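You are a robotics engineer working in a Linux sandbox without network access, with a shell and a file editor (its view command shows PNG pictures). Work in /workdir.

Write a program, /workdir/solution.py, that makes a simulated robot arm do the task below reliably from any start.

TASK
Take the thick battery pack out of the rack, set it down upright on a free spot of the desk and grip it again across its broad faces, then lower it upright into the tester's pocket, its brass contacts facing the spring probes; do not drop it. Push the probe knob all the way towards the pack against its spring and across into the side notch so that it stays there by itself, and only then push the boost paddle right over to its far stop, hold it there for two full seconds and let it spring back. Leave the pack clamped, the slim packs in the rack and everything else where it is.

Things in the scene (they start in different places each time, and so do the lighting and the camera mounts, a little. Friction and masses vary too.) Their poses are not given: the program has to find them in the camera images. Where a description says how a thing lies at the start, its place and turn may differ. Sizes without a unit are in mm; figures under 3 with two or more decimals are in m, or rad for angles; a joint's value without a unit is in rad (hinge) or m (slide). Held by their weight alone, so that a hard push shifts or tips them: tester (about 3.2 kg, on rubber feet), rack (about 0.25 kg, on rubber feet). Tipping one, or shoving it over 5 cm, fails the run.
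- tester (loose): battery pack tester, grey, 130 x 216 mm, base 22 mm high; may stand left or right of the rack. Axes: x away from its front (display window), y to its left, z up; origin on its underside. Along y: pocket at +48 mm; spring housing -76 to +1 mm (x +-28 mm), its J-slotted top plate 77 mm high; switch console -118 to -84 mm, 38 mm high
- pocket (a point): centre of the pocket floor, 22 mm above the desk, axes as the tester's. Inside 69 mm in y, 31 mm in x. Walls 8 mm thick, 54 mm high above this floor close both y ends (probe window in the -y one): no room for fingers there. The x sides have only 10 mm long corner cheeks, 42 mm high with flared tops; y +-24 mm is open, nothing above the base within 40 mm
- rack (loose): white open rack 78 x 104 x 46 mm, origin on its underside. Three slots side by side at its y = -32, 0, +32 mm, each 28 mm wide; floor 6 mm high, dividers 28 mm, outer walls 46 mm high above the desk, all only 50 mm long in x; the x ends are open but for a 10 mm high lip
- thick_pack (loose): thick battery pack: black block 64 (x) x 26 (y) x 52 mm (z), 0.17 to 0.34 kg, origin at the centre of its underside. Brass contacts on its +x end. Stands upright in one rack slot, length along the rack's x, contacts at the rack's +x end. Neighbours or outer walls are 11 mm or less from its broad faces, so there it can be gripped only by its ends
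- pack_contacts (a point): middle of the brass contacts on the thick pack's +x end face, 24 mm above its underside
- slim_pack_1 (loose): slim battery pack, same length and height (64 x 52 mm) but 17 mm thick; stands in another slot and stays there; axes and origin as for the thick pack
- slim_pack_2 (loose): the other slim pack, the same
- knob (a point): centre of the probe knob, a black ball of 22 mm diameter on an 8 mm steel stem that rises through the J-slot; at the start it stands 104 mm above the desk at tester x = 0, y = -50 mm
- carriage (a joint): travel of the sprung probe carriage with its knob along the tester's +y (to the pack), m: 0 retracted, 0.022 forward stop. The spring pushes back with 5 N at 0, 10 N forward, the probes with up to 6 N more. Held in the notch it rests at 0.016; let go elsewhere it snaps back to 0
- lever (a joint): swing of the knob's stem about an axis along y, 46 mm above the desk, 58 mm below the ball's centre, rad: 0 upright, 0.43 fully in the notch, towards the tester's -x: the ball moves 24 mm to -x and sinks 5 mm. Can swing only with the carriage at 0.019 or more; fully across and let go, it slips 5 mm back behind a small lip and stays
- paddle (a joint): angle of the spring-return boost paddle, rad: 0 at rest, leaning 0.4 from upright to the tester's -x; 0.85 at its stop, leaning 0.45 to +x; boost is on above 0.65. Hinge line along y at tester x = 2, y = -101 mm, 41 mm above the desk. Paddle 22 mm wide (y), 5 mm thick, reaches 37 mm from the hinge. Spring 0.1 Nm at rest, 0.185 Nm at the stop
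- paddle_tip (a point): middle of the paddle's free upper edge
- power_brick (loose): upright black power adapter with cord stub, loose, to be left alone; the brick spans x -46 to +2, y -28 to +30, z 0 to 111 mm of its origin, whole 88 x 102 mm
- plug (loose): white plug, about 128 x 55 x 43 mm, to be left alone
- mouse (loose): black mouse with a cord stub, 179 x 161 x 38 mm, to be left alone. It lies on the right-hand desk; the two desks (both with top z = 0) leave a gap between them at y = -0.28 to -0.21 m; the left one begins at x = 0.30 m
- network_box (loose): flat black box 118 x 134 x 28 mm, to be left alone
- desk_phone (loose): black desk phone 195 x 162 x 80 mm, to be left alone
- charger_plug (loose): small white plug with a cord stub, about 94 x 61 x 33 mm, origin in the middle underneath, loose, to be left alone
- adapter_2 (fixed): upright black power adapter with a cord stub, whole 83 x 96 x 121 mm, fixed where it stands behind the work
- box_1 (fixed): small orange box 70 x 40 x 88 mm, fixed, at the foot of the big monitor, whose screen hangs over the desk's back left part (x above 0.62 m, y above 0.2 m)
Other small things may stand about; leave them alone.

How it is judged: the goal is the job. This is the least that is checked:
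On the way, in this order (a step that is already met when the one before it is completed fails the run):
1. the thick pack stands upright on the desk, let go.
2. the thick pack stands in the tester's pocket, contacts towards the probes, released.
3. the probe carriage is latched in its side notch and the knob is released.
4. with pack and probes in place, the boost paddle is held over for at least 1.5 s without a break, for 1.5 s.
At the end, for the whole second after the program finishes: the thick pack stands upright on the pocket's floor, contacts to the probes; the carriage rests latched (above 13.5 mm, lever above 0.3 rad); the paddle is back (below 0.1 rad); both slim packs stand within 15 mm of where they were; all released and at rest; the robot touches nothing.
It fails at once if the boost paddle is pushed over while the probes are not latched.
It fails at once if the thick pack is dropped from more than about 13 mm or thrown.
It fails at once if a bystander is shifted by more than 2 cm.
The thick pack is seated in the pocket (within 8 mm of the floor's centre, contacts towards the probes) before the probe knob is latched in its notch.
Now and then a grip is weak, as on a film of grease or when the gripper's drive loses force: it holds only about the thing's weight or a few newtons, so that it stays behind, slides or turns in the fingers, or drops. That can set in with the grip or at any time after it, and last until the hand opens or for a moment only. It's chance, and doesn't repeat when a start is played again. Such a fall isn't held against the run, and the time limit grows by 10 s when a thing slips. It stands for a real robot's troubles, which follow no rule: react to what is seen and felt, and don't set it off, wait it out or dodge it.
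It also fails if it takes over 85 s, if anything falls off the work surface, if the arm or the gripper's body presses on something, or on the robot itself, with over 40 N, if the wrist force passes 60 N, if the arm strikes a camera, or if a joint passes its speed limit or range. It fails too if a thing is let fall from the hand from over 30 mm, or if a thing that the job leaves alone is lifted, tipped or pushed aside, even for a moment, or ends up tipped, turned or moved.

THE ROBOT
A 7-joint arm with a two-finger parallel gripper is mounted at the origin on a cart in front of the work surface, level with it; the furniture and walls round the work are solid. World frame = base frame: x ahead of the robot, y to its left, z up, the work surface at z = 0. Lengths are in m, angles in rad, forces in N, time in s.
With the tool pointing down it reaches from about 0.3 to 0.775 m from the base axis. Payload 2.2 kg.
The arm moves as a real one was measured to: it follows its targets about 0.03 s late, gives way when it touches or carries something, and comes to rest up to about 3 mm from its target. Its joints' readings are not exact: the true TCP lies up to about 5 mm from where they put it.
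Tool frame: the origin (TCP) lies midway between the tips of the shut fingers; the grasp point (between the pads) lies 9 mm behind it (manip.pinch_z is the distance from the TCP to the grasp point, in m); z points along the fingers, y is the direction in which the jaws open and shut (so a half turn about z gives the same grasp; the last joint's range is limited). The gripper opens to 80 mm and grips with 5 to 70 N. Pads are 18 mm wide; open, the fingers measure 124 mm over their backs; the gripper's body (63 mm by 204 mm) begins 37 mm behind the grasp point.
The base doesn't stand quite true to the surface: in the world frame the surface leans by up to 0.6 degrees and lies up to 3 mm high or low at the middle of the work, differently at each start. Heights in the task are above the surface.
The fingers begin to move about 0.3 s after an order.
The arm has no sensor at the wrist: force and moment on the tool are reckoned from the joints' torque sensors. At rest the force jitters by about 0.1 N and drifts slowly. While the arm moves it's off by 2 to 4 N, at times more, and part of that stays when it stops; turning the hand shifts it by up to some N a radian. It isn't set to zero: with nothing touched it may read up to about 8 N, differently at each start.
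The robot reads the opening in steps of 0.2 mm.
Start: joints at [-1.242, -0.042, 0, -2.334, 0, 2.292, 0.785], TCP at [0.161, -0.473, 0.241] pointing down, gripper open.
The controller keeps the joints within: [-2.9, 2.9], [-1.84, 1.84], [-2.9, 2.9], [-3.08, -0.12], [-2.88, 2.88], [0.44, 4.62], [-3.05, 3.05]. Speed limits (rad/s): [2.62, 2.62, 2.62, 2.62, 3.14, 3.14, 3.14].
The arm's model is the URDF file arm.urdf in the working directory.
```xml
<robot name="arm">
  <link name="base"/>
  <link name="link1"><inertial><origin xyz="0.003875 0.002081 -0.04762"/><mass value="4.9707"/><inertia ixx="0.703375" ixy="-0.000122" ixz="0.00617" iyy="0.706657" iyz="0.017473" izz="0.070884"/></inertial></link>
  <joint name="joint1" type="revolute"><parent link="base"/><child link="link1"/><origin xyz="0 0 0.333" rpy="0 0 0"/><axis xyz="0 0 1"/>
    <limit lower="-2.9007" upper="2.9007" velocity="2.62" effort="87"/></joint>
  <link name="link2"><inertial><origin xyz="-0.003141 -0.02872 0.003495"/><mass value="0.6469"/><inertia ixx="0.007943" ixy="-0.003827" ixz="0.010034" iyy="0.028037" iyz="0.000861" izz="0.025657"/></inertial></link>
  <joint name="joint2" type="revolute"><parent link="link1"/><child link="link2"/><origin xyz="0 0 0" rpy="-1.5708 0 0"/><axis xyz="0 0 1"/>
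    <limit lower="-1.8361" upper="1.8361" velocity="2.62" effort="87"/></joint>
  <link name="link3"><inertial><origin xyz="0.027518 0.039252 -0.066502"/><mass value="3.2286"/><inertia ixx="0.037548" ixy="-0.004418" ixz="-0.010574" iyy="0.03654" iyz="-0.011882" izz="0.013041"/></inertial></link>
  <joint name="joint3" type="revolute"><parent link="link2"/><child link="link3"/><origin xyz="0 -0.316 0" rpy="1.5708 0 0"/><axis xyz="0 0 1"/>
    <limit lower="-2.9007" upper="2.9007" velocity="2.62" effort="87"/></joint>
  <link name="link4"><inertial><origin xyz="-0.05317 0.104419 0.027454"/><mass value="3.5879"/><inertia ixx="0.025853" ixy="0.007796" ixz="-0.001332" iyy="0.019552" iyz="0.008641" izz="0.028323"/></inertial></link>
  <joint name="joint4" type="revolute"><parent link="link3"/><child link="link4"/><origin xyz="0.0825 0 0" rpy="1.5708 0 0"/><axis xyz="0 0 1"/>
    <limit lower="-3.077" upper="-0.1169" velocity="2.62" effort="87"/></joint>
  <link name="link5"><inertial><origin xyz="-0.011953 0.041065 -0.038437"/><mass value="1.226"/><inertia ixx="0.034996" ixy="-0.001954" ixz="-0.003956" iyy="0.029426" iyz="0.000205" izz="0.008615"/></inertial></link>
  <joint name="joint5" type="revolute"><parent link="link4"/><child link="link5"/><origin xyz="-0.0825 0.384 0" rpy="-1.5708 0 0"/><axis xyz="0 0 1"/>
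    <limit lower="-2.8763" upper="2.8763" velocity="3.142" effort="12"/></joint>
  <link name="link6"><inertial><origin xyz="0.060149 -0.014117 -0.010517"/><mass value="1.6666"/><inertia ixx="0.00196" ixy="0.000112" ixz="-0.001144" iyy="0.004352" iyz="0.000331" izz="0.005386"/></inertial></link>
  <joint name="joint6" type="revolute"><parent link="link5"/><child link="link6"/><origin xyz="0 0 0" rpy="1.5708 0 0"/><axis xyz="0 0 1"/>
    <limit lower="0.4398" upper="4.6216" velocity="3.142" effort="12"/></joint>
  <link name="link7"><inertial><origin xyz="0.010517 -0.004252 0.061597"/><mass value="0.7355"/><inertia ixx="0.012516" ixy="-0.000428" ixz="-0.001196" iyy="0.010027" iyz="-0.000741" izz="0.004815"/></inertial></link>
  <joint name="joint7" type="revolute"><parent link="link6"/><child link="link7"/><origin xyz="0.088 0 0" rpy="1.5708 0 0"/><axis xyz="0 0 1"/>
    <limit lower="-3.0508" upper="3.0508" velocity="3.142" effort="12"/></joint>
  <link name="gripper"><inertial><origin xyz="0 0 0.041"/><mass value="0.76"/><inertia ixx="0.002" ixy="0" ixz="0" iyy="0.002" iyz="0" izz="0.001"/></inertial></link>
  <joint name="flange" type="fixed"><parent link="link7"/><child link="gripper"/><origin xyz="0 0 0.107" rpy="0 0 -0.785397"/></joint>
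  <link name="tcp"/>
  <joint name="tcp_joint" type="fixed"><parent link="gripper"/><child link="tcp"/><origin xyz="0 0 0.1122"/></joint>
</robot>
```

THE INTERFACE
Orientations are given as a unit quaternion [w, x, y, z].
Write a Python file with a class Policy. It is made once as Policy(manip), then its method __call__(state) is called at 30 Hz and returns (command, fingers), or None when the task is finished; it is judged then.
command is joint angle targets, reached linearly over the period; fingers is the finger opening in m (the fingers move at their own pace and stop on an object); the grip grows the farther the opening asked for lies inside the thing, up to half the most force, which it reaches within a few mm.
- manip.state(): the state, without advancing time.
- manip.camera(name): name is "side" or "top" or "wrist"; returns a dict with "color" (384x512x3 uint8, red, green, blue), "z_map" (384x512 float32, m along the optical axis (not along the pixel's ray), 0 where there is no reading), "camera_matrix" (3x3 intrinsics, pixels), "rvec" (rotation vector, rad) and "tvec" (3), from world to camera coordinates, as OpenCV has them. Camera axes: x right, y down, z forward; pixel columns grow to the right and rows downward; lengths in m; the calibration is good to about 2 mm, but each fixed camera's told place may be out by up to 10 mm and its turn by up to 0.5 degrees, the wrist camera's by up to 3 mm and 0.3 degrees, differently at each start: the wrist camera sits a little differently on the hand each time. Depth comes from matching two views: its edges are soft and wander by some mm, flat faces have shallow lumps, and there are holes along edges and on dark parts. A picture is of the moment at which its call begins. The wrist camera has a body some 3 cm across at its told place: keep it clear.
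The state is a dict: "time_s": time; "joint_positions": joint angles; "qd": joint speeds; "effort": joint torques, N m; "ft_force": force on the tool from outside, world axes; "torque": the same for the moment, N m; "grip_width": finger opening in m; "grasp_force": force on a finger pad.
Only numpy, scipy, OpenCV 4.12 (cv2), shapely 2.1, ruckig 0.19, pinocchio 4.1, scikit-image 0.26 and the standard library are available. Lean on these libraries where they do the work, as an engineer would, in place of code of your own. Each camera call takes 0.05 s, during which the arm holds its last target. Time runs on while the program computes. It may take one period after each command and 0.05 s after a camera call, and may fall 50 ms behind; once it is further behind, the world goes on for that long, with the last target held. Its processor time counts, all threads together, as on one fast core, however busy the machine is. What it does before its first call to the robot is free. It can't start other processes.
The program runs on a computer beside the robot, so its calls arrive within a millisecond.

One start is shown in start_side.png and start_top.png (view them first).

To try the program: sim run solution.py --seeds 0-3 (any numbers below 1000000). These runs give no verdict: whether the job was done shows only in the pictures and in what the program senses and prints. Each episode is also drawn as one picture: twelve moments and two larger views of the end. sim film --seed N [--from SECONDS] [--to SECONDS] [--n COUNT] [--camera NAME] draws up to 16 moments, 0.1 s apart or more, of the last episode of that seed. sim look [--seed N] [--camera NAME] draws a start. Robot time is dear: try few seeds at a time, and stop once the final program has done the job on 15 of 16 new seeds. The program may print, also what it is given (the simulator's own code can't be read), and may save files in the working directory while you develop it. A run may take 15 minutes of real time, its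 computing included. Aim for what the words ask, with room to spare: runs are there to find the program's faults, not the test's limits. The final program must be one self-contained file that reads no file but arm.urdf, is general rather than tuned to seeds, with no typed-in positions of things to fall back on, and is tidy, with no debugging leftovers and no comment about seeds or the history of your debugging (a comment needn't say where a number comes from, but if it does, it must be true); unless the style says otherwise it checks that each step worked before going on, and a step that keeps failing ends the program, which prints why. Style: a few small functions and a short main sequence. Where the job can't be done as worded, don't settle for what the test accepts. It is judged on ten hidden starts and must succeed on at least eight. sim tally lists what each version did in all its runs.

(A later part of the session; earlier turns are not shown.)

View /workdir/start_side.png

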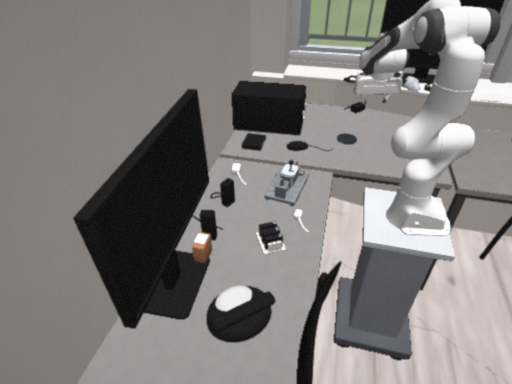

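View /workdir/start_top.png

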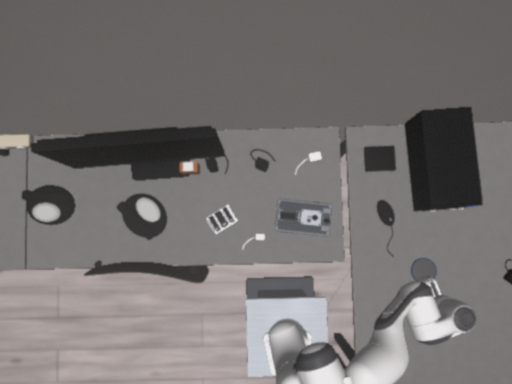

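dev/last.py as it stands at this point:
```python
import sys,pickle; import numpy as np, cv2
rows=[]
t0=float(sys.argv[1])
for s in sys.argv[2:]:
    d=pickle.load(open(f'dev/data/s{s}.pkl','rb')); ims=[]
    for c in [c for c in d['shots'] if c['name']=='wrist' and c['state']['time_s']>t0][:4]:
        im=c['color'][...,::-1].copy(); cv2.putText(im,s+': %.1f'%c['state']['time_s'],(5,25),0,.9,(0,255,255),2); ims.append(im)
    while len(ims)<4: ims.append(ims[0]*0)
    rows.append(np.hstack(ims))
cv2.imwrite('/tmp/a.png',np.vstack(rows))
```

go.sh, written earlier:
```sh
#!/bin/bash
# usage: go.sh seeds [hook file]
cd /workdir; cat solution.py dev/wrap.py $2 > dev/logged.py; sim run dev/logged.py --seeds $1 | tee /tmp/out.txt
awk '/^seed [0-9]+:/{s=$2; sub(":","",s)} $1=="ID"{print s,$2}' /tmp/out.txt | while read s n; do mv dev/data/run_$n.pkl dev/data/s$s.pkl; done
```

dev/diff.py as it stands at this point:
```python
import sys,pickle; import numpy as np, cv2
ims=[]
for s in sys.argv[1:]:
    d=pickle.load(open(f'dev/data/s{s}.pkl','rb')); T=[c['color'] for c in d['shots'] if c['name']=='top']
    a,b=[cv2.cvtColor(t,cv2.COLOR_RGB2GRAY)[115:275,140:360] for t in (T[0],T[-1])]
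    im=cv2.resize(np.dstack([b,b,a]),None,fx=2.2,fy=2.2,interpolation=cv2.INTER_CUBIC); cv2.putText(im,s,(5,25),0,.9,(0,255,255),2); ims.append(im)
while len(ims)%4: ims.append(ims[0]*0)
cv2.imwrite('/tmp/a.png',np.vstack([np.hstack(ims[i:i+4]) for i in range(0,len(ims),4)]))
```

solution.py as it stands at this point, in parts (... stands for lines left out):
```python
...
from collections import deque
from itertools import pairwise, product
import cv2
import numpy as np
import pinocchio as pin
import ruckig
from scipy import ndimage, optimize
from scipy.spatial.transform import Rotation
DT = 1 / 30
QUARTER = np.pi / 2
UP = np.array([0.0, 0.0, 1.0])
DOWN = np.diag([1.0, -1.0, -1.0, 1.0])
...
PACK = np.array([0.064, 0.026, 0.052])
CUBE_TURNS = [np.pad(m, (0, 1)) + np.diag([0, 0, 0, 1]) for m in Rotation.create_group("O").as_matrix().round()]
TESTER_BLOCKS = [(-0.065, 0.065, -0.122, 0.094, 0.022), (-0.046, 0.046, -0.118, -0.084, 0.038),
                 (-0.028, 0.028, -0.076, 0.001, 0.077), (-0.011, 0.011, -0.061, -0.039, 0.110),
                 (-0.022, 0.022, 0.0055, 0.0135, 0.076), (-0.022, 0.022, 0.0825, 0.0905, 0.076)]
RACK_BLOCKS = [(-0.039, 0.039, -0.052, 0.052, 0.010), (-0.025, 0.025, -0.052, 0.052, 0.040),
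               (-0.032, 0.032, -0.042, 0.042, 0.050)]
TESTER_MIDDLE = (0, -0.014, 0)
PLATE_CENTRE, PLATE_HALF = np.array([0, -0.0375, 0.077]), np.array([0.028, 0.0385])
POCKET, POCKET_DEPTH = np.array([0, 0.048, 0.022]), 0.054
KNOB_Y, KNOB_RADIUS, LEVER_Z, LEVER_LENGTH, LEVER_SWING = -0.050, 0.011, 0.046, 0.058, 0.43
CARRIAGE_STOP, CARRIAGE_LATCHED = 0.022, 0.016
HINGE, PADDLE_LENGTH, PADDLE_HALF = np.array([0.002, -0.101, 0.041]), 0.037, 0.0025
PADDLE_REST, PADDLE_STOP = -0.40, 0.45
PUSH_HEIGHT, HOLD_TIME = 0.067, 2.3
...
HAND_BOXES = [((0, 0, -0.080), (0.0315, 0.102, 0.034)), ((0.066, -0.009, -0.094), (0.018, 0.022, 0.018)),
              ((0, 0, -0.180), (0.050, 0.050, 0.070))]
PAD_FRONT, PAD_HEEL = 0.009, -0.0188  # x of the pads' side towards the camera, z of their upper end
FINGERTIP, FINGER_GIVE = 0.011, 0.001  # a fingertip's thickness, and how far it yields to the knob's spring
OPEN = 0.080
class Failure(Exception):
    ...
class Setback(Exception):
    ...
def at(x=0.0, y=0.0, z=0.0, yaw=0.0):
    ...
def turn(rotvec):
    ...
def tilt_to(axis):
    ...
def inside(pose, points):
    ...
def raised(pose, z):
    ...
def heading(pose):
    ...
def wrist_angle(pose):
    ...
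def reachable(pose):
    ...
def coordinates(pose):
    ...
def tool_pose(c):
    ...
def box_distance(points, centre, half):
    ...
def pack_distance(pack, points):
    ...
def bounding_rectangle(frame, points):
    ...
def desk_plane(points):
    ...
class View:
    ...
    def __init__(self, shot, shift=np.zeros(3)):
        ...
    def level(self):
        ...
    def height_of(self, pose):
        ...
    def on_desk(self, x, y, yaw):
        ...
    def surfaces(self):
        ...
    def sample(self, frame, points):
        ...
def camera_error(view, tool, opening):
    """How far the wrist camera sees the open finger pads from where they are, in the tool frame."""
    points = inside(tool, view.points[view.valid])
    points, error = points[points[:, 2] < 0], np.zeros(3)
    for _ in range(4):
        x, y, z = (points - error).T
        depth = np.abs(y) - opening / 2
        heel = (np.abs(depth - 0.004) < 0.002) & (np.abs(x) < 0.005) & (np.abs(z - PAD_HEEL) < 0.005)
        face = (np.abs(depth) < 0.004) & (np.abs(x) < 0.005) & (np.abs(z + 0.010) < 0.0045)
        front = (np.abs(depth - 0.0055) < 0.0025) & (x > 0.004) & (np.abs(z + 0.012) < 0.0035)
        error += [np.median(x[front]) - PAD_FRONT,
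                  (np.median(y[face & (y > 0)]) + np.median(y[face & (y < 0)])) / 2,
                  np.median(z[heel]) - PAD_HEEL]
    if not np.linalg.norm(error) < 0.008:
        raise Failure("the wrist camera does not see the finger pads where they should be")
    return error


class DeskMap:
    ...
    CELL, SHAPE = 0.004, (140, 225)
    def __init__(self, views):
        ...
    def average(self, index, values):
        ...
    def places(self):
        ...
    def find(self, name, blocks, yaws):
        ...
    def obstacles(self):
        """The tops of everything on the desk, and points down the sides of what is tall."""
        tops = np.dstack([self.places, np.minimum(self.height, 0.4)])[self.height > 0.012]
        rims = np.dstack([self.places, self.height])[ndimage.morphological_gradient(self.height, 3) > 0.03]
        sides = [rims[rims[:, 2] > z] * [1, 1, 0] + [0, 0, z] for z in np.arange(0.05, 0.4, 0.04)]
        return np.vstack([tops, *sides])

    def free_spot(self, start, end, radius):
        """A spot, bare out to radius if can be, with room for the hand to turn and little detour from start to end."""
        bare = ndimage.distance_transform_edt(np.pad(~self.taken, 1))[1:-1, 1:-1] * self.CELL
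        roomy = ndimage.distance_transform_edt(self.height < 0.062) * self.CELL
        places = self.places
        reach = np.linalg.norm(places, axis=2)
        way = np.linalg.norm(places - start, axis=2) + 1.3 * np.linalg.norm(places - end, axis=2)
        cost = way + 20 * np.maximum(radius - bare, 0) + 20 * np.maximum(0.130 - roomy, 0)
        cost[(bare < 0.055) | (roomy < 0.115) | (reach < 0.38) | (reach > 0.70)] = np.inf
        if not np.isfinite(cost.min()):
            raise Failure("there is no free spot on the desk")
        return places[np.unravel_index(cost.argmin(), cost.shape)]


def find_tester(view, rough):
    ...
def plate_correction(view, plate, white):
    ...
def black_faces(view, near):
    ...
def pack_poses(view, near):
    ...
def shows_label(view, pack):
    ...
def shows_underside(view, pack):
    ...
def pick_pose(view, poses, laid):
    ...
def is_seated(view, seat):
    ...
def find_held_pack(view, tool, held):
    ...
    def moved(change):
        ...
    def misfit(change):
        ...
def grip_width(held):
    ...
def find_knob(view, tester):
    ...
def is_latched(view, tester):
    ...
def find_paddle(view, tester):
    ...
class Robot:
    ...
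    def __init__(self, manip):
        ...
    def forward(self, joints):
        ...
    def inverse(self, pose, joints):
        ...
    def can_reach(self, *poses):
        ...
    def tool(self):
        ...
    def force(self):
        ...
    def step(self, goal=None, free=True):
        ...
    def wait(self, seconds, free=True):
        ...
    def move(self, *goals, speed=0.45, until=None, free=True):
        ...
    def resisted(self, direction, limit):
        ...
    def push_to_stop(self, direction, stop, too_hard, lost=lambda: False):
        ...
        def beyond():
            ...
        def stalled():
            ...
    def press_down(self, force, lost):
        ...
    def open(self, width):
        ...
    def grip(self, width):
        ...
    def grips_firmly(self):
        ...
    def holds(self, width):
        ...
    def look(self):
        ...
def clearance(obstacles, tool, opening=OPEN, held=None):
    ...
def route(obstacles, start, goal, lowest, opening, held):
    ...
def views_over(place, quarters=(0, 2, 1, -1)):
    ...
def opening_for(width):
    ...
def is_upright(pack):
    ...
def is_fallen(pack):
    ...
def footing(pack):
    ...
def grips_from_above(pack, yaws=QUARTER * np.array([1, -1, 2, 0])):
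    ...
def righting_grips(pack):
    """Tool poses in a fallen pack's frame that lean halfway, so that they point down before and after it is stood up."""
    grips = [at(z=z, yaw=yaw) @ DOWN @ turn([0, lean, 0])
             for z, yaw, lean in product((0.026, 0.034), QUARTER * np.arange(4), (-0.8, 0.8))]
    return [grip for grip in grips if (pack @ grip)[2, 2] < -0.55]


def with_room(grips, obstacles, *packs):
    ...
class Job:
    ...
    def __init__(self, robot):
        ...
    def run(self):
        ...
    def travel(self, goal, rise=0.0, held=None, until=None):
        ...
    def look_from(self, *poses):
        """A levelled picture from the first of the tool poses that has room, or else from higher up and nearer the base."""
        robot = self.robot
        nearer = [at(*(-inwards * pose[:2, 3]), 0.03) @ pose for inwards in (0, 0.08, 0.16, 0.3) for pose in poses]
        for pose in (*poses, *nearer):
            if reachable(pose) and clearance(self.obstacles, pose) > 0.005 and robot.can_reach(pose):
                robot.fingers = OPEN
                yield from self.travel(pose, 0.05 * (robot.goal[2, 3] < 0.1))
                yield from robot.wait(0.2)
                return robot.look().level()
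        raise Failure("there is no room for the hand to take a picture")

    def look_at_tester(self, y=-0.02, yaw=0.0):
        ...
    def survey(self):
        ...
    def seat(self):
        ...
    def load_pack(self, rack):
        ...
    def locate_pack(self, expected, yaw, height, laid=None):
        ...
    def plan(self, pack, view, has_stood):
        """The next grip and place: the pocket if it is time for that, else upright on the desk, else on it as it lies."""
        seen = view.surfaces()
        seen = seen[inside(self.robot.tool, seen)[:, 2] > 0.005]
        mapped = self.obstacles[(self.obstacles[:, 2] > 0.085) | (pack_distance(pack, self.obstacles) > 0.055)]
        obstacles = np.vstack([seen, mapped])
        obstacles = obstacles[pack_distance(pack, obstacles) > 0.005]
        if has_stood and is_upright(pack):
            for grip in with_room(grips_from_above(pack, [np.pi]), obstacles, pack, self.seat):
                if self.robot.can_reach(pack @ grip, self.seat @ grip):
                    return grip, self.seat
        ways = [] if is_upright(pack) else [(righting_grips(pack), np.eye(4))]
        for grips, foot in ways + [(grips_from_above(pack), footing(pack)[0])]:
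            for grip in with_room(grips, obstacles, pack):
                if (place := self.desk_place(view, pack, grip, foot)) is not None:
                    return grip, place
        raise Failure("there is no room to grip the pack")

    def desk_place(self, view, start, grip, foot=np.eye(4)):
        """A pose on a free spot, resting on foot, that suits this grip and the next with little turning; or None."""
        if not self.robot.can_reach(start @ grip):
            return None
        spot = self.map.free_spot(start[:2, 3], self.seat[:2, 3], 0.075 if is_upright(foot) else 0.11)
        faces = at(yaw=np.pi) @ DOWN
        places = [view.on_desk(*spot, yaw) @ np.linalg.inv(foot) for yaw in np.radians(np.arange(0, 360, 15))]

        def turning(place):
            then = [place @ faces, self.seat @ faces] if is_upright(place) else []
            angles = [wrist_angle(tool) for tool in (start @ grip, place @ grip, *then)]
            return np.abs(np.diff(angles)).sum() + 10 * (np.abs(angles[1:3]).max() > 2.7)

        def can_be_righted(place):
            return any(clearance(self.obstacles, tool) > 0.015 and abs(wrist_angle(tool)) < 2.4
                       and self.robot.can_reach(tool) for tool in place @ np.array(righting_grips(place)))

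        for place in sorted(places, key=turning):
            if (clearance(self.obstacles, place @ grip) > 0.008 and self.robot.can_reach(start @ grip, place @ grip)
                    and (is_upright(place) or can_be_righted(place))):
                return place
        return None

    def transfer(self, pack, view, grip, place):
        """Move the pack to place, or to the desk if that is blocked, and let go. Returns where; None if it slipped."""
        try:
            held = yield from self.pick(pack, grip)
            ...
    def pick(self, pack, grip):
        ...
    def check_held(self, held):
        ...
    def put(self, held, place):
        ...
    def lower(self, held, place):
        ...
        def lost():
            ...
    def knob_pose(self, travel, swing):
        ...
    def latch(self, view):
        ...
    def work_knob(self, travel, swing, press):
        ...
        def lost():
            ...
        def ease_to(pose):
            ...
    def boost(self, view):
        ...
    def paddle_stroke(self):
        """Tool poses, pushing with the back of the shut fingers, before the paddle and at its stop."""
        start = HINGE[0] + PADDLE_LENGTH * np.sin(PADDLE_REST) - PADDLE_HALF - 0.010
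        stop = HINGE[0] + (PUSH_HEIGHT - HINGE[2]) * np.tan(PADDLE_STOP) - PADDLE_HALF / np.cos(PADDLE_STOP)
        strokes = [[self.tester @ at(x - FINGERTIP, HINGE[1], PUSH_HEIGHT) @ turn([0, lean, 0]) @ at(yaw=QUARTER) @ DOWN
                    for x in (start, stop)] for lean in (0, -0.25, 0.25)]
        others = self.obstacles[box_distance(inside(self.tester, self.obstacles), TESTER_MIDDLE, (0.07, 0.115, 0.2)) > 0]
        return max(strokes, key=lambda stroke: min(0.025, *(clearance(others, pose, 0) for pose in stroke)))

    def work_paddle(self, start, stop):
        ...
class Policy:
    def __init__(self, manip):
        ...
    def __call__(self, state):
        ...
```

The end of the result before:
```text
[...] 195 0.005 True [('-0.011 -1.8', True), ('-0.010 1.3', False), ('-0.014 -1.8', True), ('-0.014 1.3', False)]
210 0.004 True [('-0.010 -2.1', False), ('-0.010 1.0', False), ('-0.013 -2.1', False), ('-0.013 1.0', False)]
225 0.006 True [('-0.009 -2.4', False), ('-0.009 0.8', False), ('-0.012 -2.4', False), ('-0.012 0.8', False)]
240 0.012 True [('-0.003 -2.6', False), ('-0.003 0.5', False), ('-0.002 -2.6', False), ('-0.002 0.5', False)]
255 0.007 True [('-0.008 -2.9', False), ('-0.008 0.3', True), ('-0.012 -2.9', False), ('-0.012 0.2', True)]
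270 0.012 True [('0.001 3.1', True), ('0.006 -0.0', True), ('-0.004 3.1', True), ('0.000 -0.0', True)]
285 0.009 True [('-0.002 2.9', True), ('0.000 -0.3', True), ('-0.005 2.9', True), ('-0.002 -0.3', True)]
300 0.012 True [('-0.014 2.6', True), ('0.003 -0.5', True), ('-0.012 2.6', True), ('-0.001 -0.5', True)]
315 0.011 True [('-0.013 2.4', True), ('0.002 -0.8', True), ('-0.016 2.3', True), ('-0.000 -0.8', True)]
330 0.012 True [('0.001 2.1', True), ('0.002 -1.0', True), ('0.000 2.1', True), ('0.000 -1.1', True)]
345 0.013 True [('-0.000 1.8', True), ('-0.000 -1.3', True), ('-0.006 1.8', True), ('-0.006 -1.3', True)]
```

```bash
cd /workdir && cp solution.py dev/v3.py && python - <<'EOF'
s=open('solution.py').read()
def rep(a,b):
    global s
    assert s.count(a)==1,a
    s=s.replace(a,b)
rep('''    def free_spot(self, start, end, radius):
        """A spot, bare out to radius if can be, with room for the hand to turn and little detour from start to end."""
''','''    def free_spots(self, start, end, radius):
        """Yields a few spots, best first: bare out to radius, room for the hand, little detour from start to end."""
''')
rep('''        if not np.isfinite(cost.min()):
            raise Failure("there is no free spot on the desk")
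        return places[np.unravel_index(cost.argmin(), cost.shape)]
''','''        for _ in range(4):
            if np.isfinite(cost.min()):
                spot = places[np.unravel_index(cost.argmin(), cost.shape)]
                cost[np.linalg.norm(places - spot, axis=2) < 0.08] = np.inf
                yield spot
''')
rep('''        spot = self.map.free_spot(start[:2, 3], self.seat[:2, 3], 0.075 if is_upright(foot) else 0.11)
        faces = at(yaw=np.pi) @ DOWN
        places = [view.on_desk(*spot, yaw) @ np.linalg.inv(foot) for yaw in np.radians(np.arange(0, 360, 15))]
''','''        faces = at(yaw=np.pi) @ DOWN
''')
rep('''        for place in sorted(places, key=turning):
            if (clearance(self.obstacles, place @ grip) > 0.008 and self.robot.can_reach(start @ grip, place @ grip)
                    and (is_upright(place) or can_be_righted(place))):
                return place
''','''        for spot in self.map.free_spots(start[:2, 3], self.seat[:2, 3], 0.075 if is_upright(foot) else 0.11):
            places = [view.on_desk(*spot, yaw) @ np.linalg.inv(foot) for yaw in np.radians(np.arange(0, 360, 15))]
            for place in sorted(places, key=turning):
                if (clearance(self.obstacles, place @ grip) > 0.008 and (is_upright(place) or can_be_righted(place))
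                        and self.robot.can_reach(start @ grip, place @ grip)):
                    return place
''')
rep('"there is no room to grip the pack"','"there is no room to grip the pack or to set it down"')
open('solution.py','w').write(s)
EOF
sed -i '/^print(.----.)/,$d' dev/t9.py; cat >> dev/t9.py <<'EOF'
t=time.process_time(); g,pl=j.plan(p,v,False); print('PLAN',pl[:3,3],time.process_time()-t, list(j.map.free_spots(p[:2,3],j.seat[:2,3],.11)))
EOF
python dev/t9.py | grep PLAN; awk 'length>120{print FILENAME": "FNR": "length}' solution.py; python -m pyflakes solution.py 2>&1 | head; grep -n "#" solution.py | grep -v -- "----"
python - <<'EOF'
import ast,re
s=open('/workdir/solution.py').read(); t=ast.parse(s)
names=set()
for n in ast.walk(t):
    if isinstance(n,(ast.FunctionDef,ast.ClassDef)): names.add(n.name)
    if isinstance(n,ast.Name) and isinstance(n.ctx,ast.Store): names.add(n.id)
    if isinstance(n,ast.alias): names.add(n.asname or n.name)
print([n for n in names if len(re.findall(r'\b'+n+r'\b',s))<2])
EOF
```

```text
solution.py: 633: 121
solution.py: 674: 124
solution.py: 754: 122
solution.py: 933: 121
22:# Shapes, each in its own frame. Blocks are (x0, x1, y0, y1, top).
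39:# The hand in the tool frame. Boxes are (centre, half size): body, wrist camera, wrist.
42:PAD_FRONT, PAD_HEEL = 0.009, -0.0188  # x of the pads' side towards the camera, z of their upper end
43:FINGERTIP, FINGER_GIVE = 0.011, 0.001  # a fingertip's thickness, and how far it yields to the knob's spring
385:    # With only one face in view many poses fit alike, so the fit from no slip wins unless another is clearly better.
387:    return moved([across, along, angle if abs(angle) > 0.04 else 0])  # smaller turns are within the fit's error
834:        # A failing grip brakes the arm, so that the pack falls straight if it does fall.
['Policy', '__call__']
Traceback (most recent call last):
  File "/workdir/dev/t9.py", line 17, in <module>
    t=time.process_time(); g,pl=j.plan(p,v,False); print('PLAN',pl[:3,3],time.process_time()-t, list(j.map.free_spots(p[:2,3],j.seat[:2,3],.11)))
                                ~~~~~~^^^^^^^^^^^
  File "/workdir/solution.py", line 769, in plan
    raise Failure("there is no room to grip the pack or to set it down")
solution.Failure: there is no room to grip the pack or to set it down
```

```bash
cd /workdir && sed -i '$d' dev/t9.py; cat >> dev/t9.py <<'EOF'
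print('----')
S=list(j.map.free_spots(p[:2,3],j.seat[:2,3],.11)); print(S)
g=grips_from_above(p)[0]; foot=footing(p)[0]
for spot in S:
  best=[]
  for yaw in np.radians(np.arange(0,360,15)):
    pl=v.on_desk(*spot,yaw)@np.linalg.inv(foot)
    best.append((round(max([clearance(j.obstacles,t) for t in pl@np.array(righting_grips(pl)) if abs(wrist_angle(t))<2.4 and r.can_reach(t)]+[-1]),3),round(clearance(j.obstacles,pl@g),3),r.can_reach(p@g,pl@g)))
  print(spot,sorted(best)[::-1][:5])
im=cv2.applyColorMap(np.clip(j.map.height/.12*255,0,255).astype(np.uint8),cv2.COLORMAP_TURBO); im[j.map.taken&(j.map.height<.01)]=255
for s in S: cv2.circle(im,tuple(int(a) for a in ((s-j.map.corner)/.004)[::-1]),2,(0,0,255),-1)
cv2.imwrite('/tmp/a.png',cv2.resize(im[::-1,::-1],None,fx=5,fy=5,interpolation=0))
EOF
python dev/t9.py | sed -n '/----/,$p'
```

View /tmp/a.png

```text
----
[array([0.394, 0.39 ]), array([0.534, 0.386]), array([ 0.378, -0.154]), array([0.366, 0.314])]
[0.394 0.39 ] [(np.float64(0.006), np.float64(0.012), True), (np.float64(0.003), np.float64(0.012), True), (np.float64(0.002), np.float64(0.012), True), (np.float64(0.002), np.float64(0.011), True), (np.float64(-0.0), np.float64(0.013), True)]
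[0.534 0.386] [(np.float64(0.0), np.float64(-0.003), True), (np.float64(-0.004), np.float64(-0.001), True), (np.float64(-0.004), np.float64(-0.003), True), (np.float64(-0.005), np.float64(-0.002), True), (np.float64(-0.01), np.float64(-0.002), True)]
[ 0.378 -0.154] [(np.float64(0.009), np.float64(0.012), True), (np.float64(0.005), np.float64(0.02), True), (np.float64(0.003), np.float64(0.008), False), (np.float64(0.002), np.float64(0.003), True), (np.float64(0.001), np.float64(0.003), True)]
[0.366 0.314] [(np.float64(0.004), np.float64(0.01), True), (np.float64(-0.001), np.float64(0.023), True), (np.float64(-0.003), np.float64(-0.003), True), (np.float64(-0.003), np.float64(-0.003), True), (np.float64(-0.004), np.float64(0.01), True)]
```

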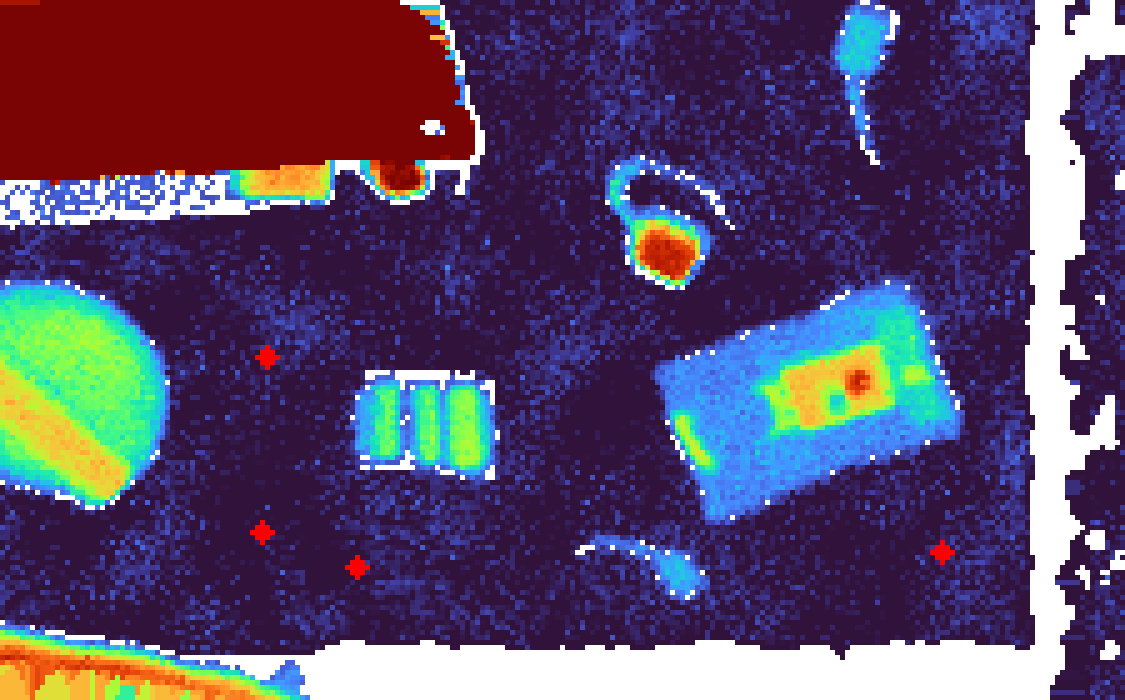

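```bash
cd /workdir && python - <<'EOF'
s=open('solution.py').read()
def rep(a,b):
    global s
    assert s.count(a)==1,a
    s=s.replace(a,b)
rep("clearance(self.obstacles, tool) > 0.015 and","clearance(self.obstacles, tool) > 0.005 and")
rep('''"""Tool poses in a fallen pack's frame that lean halfway, so that they point down before and after it is stood up."""''','''"""Tool poses in a fallen pack's frame that lean halfway, to point down both before and after it is stood up."""''')
rep('''"""A levelled picture from the first of the tool poses that has room, or else from higher up and nearer the base."""''','''"""A levelled picture from the first of the tool poses that has room, else from higher and nearer the base."""''')
rep('''"""The next grip and place: the pocket if it is time for that, else upright on the desk, else on it as it lies."""''','''"""The next grip and place: the pocket if it is time, else upright on the desk, else on it as it lies."""''')
rep('''        others = self.obstacles[box_distance(inside(self.tester, self.obstacles), TESTER_MIDDLE, (0.07, 0.115, 0.2)) > 0]
''','''        local = inside(self.tester, self.obstacles)
        others = self.obstacles[box_distance(local, TESTER_MIDDLE, (0.07, 0.115, 0.2)) > 0]
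''')
open('solution.py','w').write(s)
EOF
awk 'length>120{print FILENAME": "FNR": "length}' solution.py; sed -i '/^print(.----.)/,$d' dev/t9.py; cat >> dev/t9.py <<'EOF'
t=time.process_time(); g,pl=j.plan(p,v,False); print('PLAN',pl[:3,3],time.process_time()-t)
EOF
python dev/t9.py | grep PLAN; dev/go.sh 44 dev/hook_drop1.py; dev/go.sh 5 dev/hook_drop.py; sim tally | tail -3
```

```text
PLAN [0.394 0.416 0.008] 0.15450655999999974
seed 44: ran (72.31 s, 1.59 s of it while the program computed)
  peaks (forces smoothed over 0.04 s; joint_speed as a share of its limit): {'wrist_N': 27.75, 'joint_speed': 0.82}
  printed:
     tester 3.4 moved [-10.    2.9   0.4] -0.8 deg knob -0.0 -0.00
     plan 5.5 stood False [468.7 224.1   4.3] up 1.00 grip yaw 1.57 lean 0.00 z 26 to [395.4 373.2  -3.8]
     HOOK drop in carry 1 at 9.7
    Trying again: the pack is not to be seen between the fingers.
     plan 14.2 stood False [401.4 332.   28.2] up -0.00 grip yaw 1.57 lean 1.57 z 26 to [360.8 402.4  27.6]
     lowered 23.9 True [ 0.2 -0.3  0.1] dF [0.8 2.5 5.7]
     plan 26.1 stood False [360.1 402.3  27.8] up 0.00 grip yaw 0.00 lean 0.80 z 26 to [ 367.4 -154.8   -0.2]
     held moved 31.6 [ 0.1  0.  -2.3] 0.000
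     lowered 37.8 True [0.  0.1 2.6] dF [1.1 3.4 7.7]
     plan 41.4 stood True [ 365.9 -154.9    0.5] up 1.00 grip yaw 3.14 lean 0.00 z 26 to [471.8  10.8  21.9]
     lowered 48.7 True [-0.   0.2 -0.1] dF [1.3 2.1 2.2]
     tester 51.6 moved [-0.3  0.8  0.1] -0.1 deg knob -0.2 0.00
     stop True 0.9 mm 20.4 N
     tester 60.9 moved [ 0.  -0.1  0. ] 0.0 deg knob 15.3 0.43
     stop True -1.0 mm 8.9 N
     tester 70.9 moved [ 0.4 -0.5 -0. ] 0.0 deg knob 15.3 0.43
    Done: the pack is clamped and the paddle was held and is back.
     WEAK at [9.8]
    ID 122729 cam [-1.2 -1.8 -2.4]
seed 44 drawn, picture: /workdir/pics/film_100_44.png
1 run
seed 5: ran (32.45 s, 1.45 s of it while the program computed)
  peaks (forces smoothed over 0.04 s; joint_speed as a share of its limit): {'wrist_N': 4.87, 'joint_speed': 0.66}
  printed:
     tester 3.8 moved [-7.5 -0.2  2.7] 3.5 deg knob -0.2 -0.00
     plan 6.4 stood False [ 632.  -117.5    4.5] up 1.00 grip yaw 1.57 lean 0.00 z 26 to [543.5 195.2   3.3]
     lowered 13.8 True [-0.2 -0.  -2.8] dF [1.3 1.3 2.6]
     plan 16.6 stood True [542.9 195.1   0.9] up 1.00 grip yaw 3.14 lean 0.00 z 26 to [461.9 430.7  25. ]
     HOOK drop in carry 2 at 21.6
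     held moved 22.0 [-2.7  0.  26. ] -0.233
    Trying again: the pack has slipped out of the fingers.
    Stopped: the thick pack is not to be seen, upright or on its side.
     WEAK at [21.7]
    ID 113669 cam [0.8 0.9 0.9]
seed 5 drawn, picture: /workdir/pics/film_101_5.png
1 run
version 14, dev/logged.py: 1 runs, on seeds 44; peak wrist force 28 N, highest fall 16 mm, largest shift of a thing to be left alone 0 mm
version 15, dev/logged.py: 1 runs, on seeds 5; peak wrist force 5 N, highest fall 4 mm, largest shift of a thing to be left alone 0 mm
The program as it stands hasn't run.
```

```bash
cd /workdir && python dev/last.py 21.5 5
```

View /tmp/a.png

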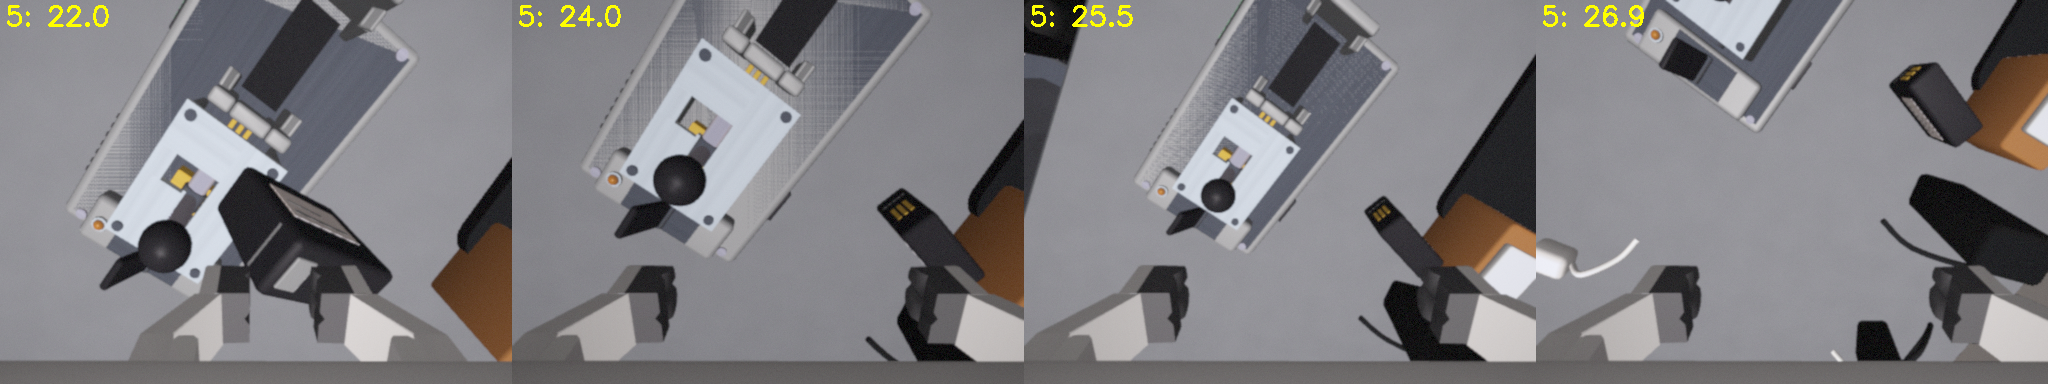

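```bash
cd /workdir && md5sum solution.py && sim run solution.py --seeds 100-107; sim tally | tail -2
```

```text
a42741c42414fde2e247c87ccdcf00e4  solution.py
seed 100: ran (45.9 s, 0.85 s of it while the program computed)
  peaks (forces smoothed over 0.04 s; joint_speed as a share of its limit): {'wrist_N': 29.78, 'joint_speed': 0.71}
  printed:
    Done: the pack is clamped and the paddle was held and is back.
seed 101: ran (48.89 s, 1.07 s of it while the program computed)
  peaks (forces smoothed over 0.04 s; joint_speed as a share of its limit): {'wrist_N': 36.76, 'joint_speed': 0.72}
  printed:
    Done: the pack is clamped and the paddle was held and is back.
seed 102: ran (46.34 s, 1.09 s of it while the program computed)
  peaks (forces smoothed over 0.04 s; joint_speed as a share of its limit): {'wrist_N': 31.27, 'joint_speed': 0.73}
  printed:
    Done: the pack is clamped and the paddle was held and is back.
seed 103: ran (48.46 s, 0.97 s of it while the program computed)
  peaks (forces smoothed over 0.04 s; joint_speed as a share of its limit): {'wrist_N': 34.29, 'joint_speed': 0.71}
  printed:
    Done: the pack is clamped and the paddle was held and is back.
seed 104: ran (47.33 s, 1.38 s of it while the program computed)
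  peaks (forces smoothed over 0.04 s; joint_speed as a share of its limit): {'wrist_N': 31.9, 'joint_speed': 0.7}
  printed:
    Done: the pack is clamped and the paddle was held and is back.
seed 105: ran (45.78 s, 0.77 s of it while the program computed)
  peaks (forces smoothed over 0.04 s; joint_speed as a share of its limit): {'wrist_N': 28.71, 'joint_speed': 0.72}
  printed:
    Done: the pack is clamped and the paddle was held and is back.
seed 106: ran (47.73 s, 1.15 s of it while the program computed)
  peaks (forces smoothed over 0.04 s; joint_speed as a share of its limit): {'wrist_N': 33.02, 'joint_speed': 0.65}
  printed:
    Done: the pack is clamped and the paddle was held and is back.
seed 107: ran (46.79 s, 0.79 s of it while the program computed)
  peaks (forces smoothed over 0.04 s; joint_speed as a share of its limit): {'wrist_N': 28.75, 'joint_speed': 0.73}
  printed:
    Done: the pack is clamped and the paddle was held and is back.
seed 100 drawn, picture: /workdir/pics/film_109_100.png
seed 101 drawn, picture: /workdir/pics/film_109_101.png
seed 102 drawn, picture: /workdir/pics/film_109_102.png
seed 103 drawn, picture: /workdir/pics/film_109_103.png
seed 104 drawn, picture: /workdir/pics/film_109_104.png
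seed 105 drawn, picture: /workdir/pics/film_109_105.png
seed 106 drawn, picture: /workdir/pics/film_109_106.png
seed 107 drawn, picture: /workdir/pics/film_109_107.png
8 run
version 15, dev/logged.py: 1 runs, on seeds 5; peak wrist force 5 N, highest fall 4 mm, largest shift of a thing to be left alone 0 mm
version 16, solution.py as it stands: 8 runs, on seeds 100-107; peak wrist force 37 N, highest fall 0 mm, largest shift of a thing to be left alone 0 mm
```

```bash
cd /workdir && sim run solution.py --seeds 108-115 | grep -v drawn; sim tally | tail -1
python - <<'EOF'
import cv2,glob,numpy as np
T=[];W=[]
for s in range(100,116):
    im=cv2.imread(sorted(glob.glob(f'/workdir/pics/film_*_{s}.png'))[-1])
    w=cv2.resize(im[675:,:600],(400,300)); t=cv2.resize(im[790:1000,740:1020],(400,300),interpolation=cv2.INTER_CUBIC)
    for x in (w,t): cv2.putText(x,str(s),(330,290),0,.9,(0,255,255),2)
    W.append(w);T.append(t)
for n,L in (('w',W),('t',T)): cv2.imwrite(f'/tmp/{n}.png',np.vstack([np.hstack(L[i:i+4]) for i in range(0,16,4)]))
EOF
```

View /tmp/w.png

View /tmp/t.png

```text
seed 108: ran (45.83 s, 0.64 s of it while the program computed)
  peaks (forces smoothed over 0.04 s; joint_speed as a share of its limit): {'wrist_N': 32.22, 'joint_speed': 0.73}
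  printed:
    Done: the pack is clamped and the paddle was held and is back.
seed 109: ran (46.61 s, 0.76 s of it while the program computed)
  peaks (forces smoothed over 0.04 s; joint_speed as a share of its limit): {'wrist_N': 36.98, 'joint_speed': 0.69}
  printed:
    Done: the pack is clamped and the paddle was held and is back.
seed 110: ran (47.44 s, 0.86 s of it while the program computed)
  peaks (forces smoothed over 0.04 s; joint_speed as a share of its limit): {'wrist_N': 34.32, 'joint_speed': 0.7}
  printed:
    Done: the pack is clamped and the paddle was held and is back.
seed 111: ran (46.51 s, 0.76 s of it while the program computed)
  peaks (forces smoothed over 0.04 s; joint_speed as a share of its limit): {'wrist_N': 28.39, 'joint_speed': 0.73}
  printed:
    Done: the pack is clamped and the paddle was held and is back.
seed 112: ran (46.38 s, 0.82 s of it while the program computed)
  peaks (forces smoothed over 0.04 s; joint_speed as a share of its limit): {'wrist_N': 32.55, 'joint_speed': 0.71}
  printed:
    Done: the pack is clamped and the paddle was held and is back.
seed 113: ran (46.05 s, 0.6 s of it while the program computed)
  peaks (forces smoothed over 0.04 s; joint_speed as a share of its limit): {'wrist_N': 29.29, 'joint_speed': 0.72}
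  printed:
    Done: the pack is clamped and the paddle was held and is back.
seed 114: ran (48.83 s, 1.18 s of it while the program computed)
  peaks (forces smoothed over 0.04 s; joint_speed as a share of its limit): {'wrist_N': 33.1, 'joint_speed': 0.76}
  printed:
    Done: the pack is clamped and the paddle was held and is back.
seed 115: ran (46.52 s, 0.93 s of it while the program computed)
  peaks (forces smoothed over 0.04 s; joint_speed as a share of its limit): {'wrist_N': 34.57, 'joint_speed': 0.72}
  printed:
    Done: the pack is clamped and the paddle was held and is back.
8 run
version 16, solution.py as it stands: 16 runs, on seeds 100-115; peak wrist force 37 N, highest fall 0 mm, largest shift of a thing to be left alone 0 mm
```

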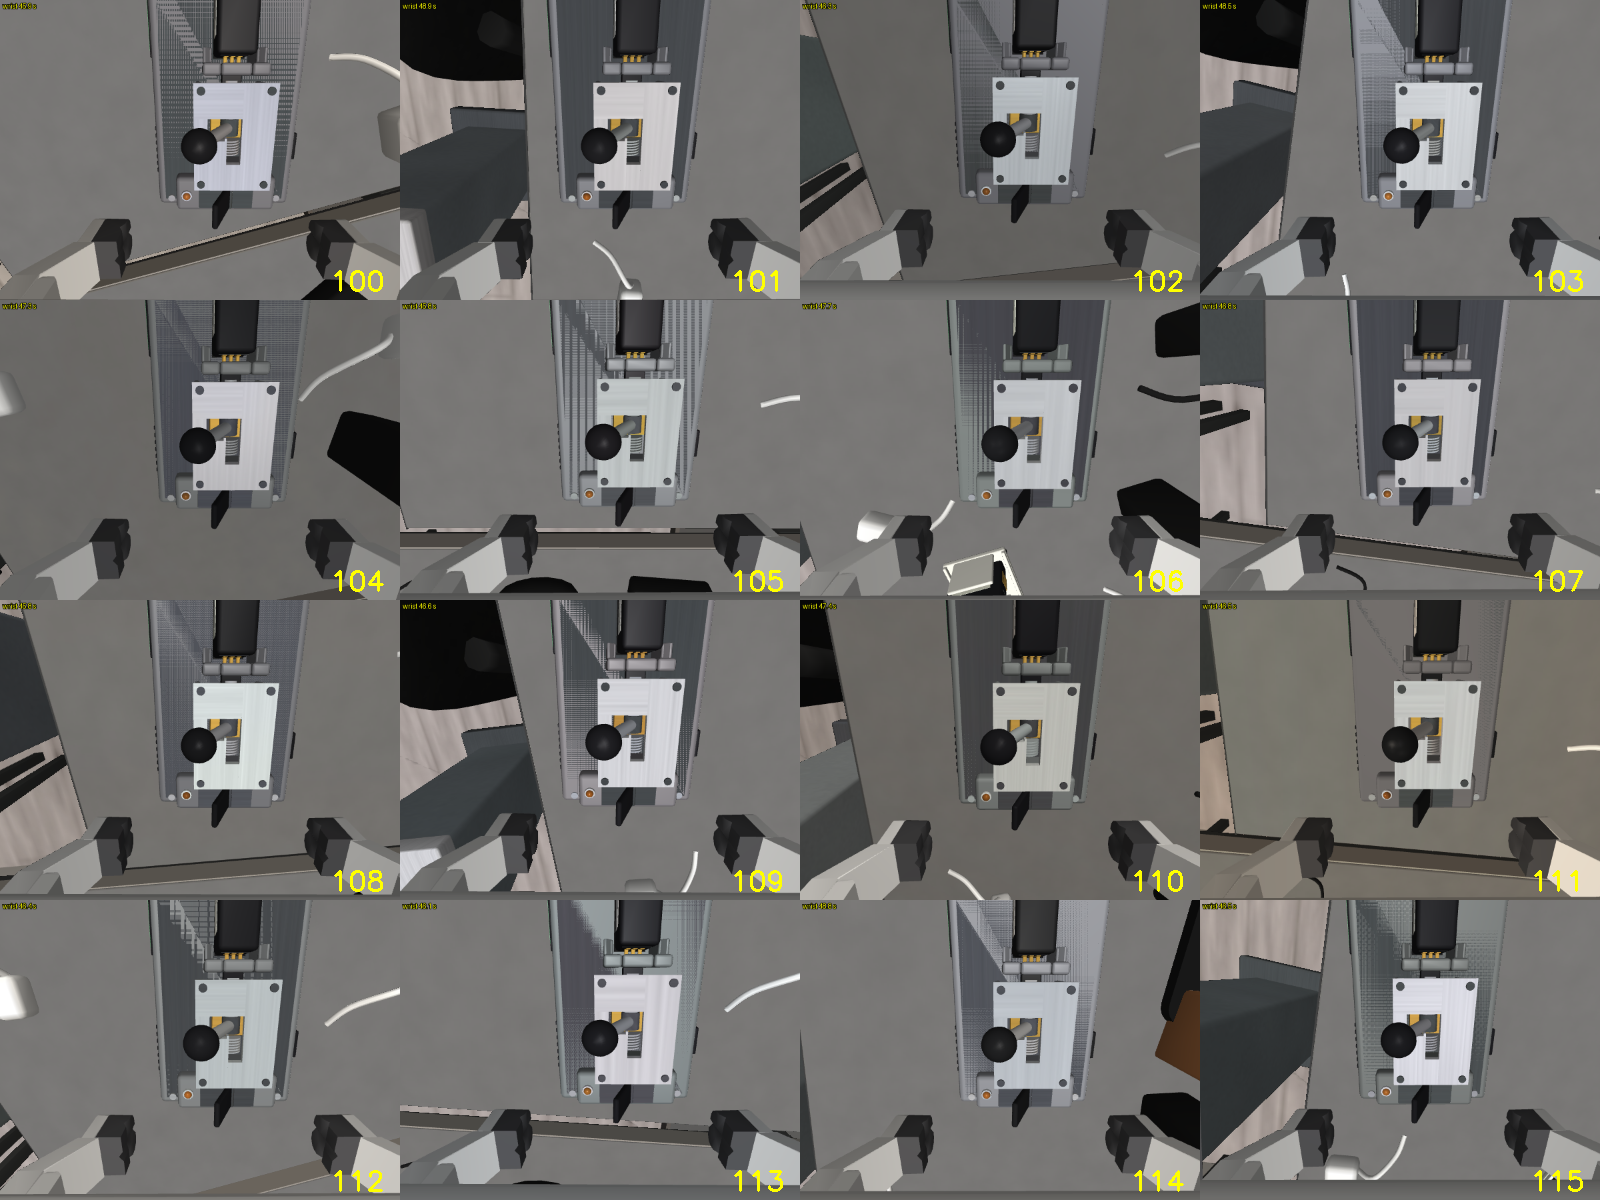

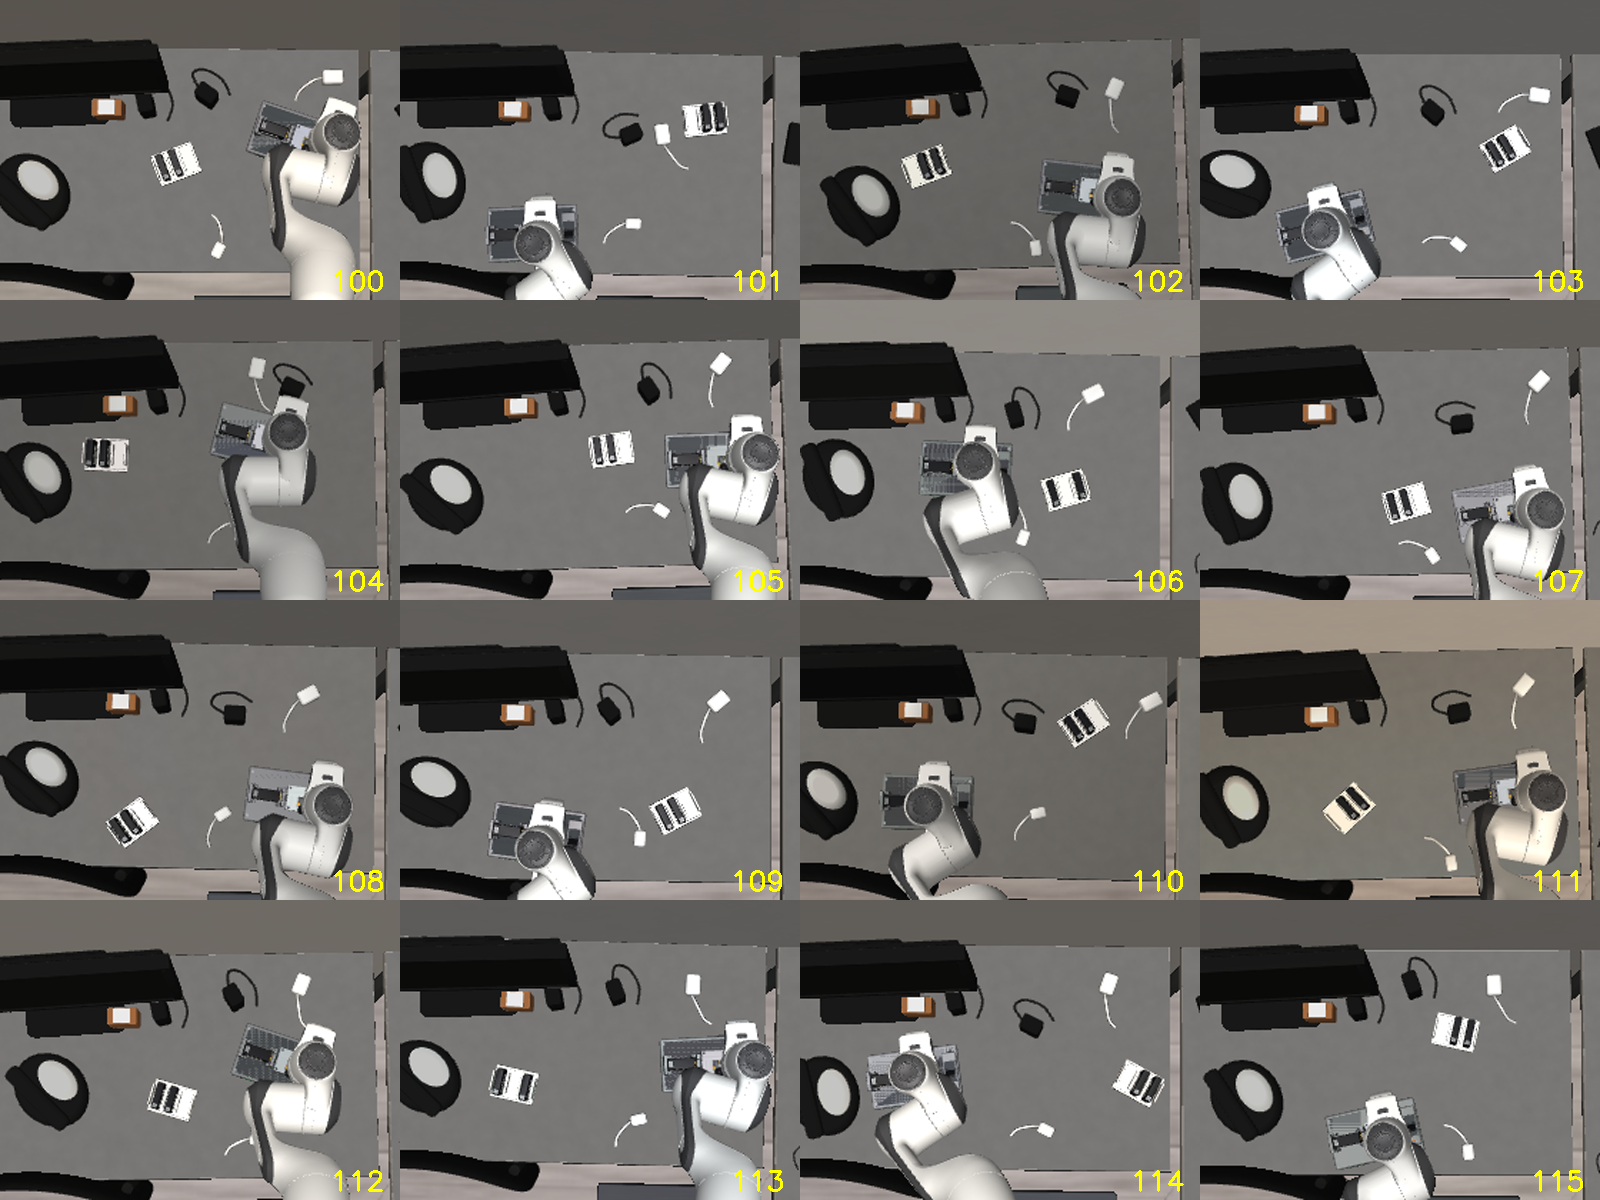

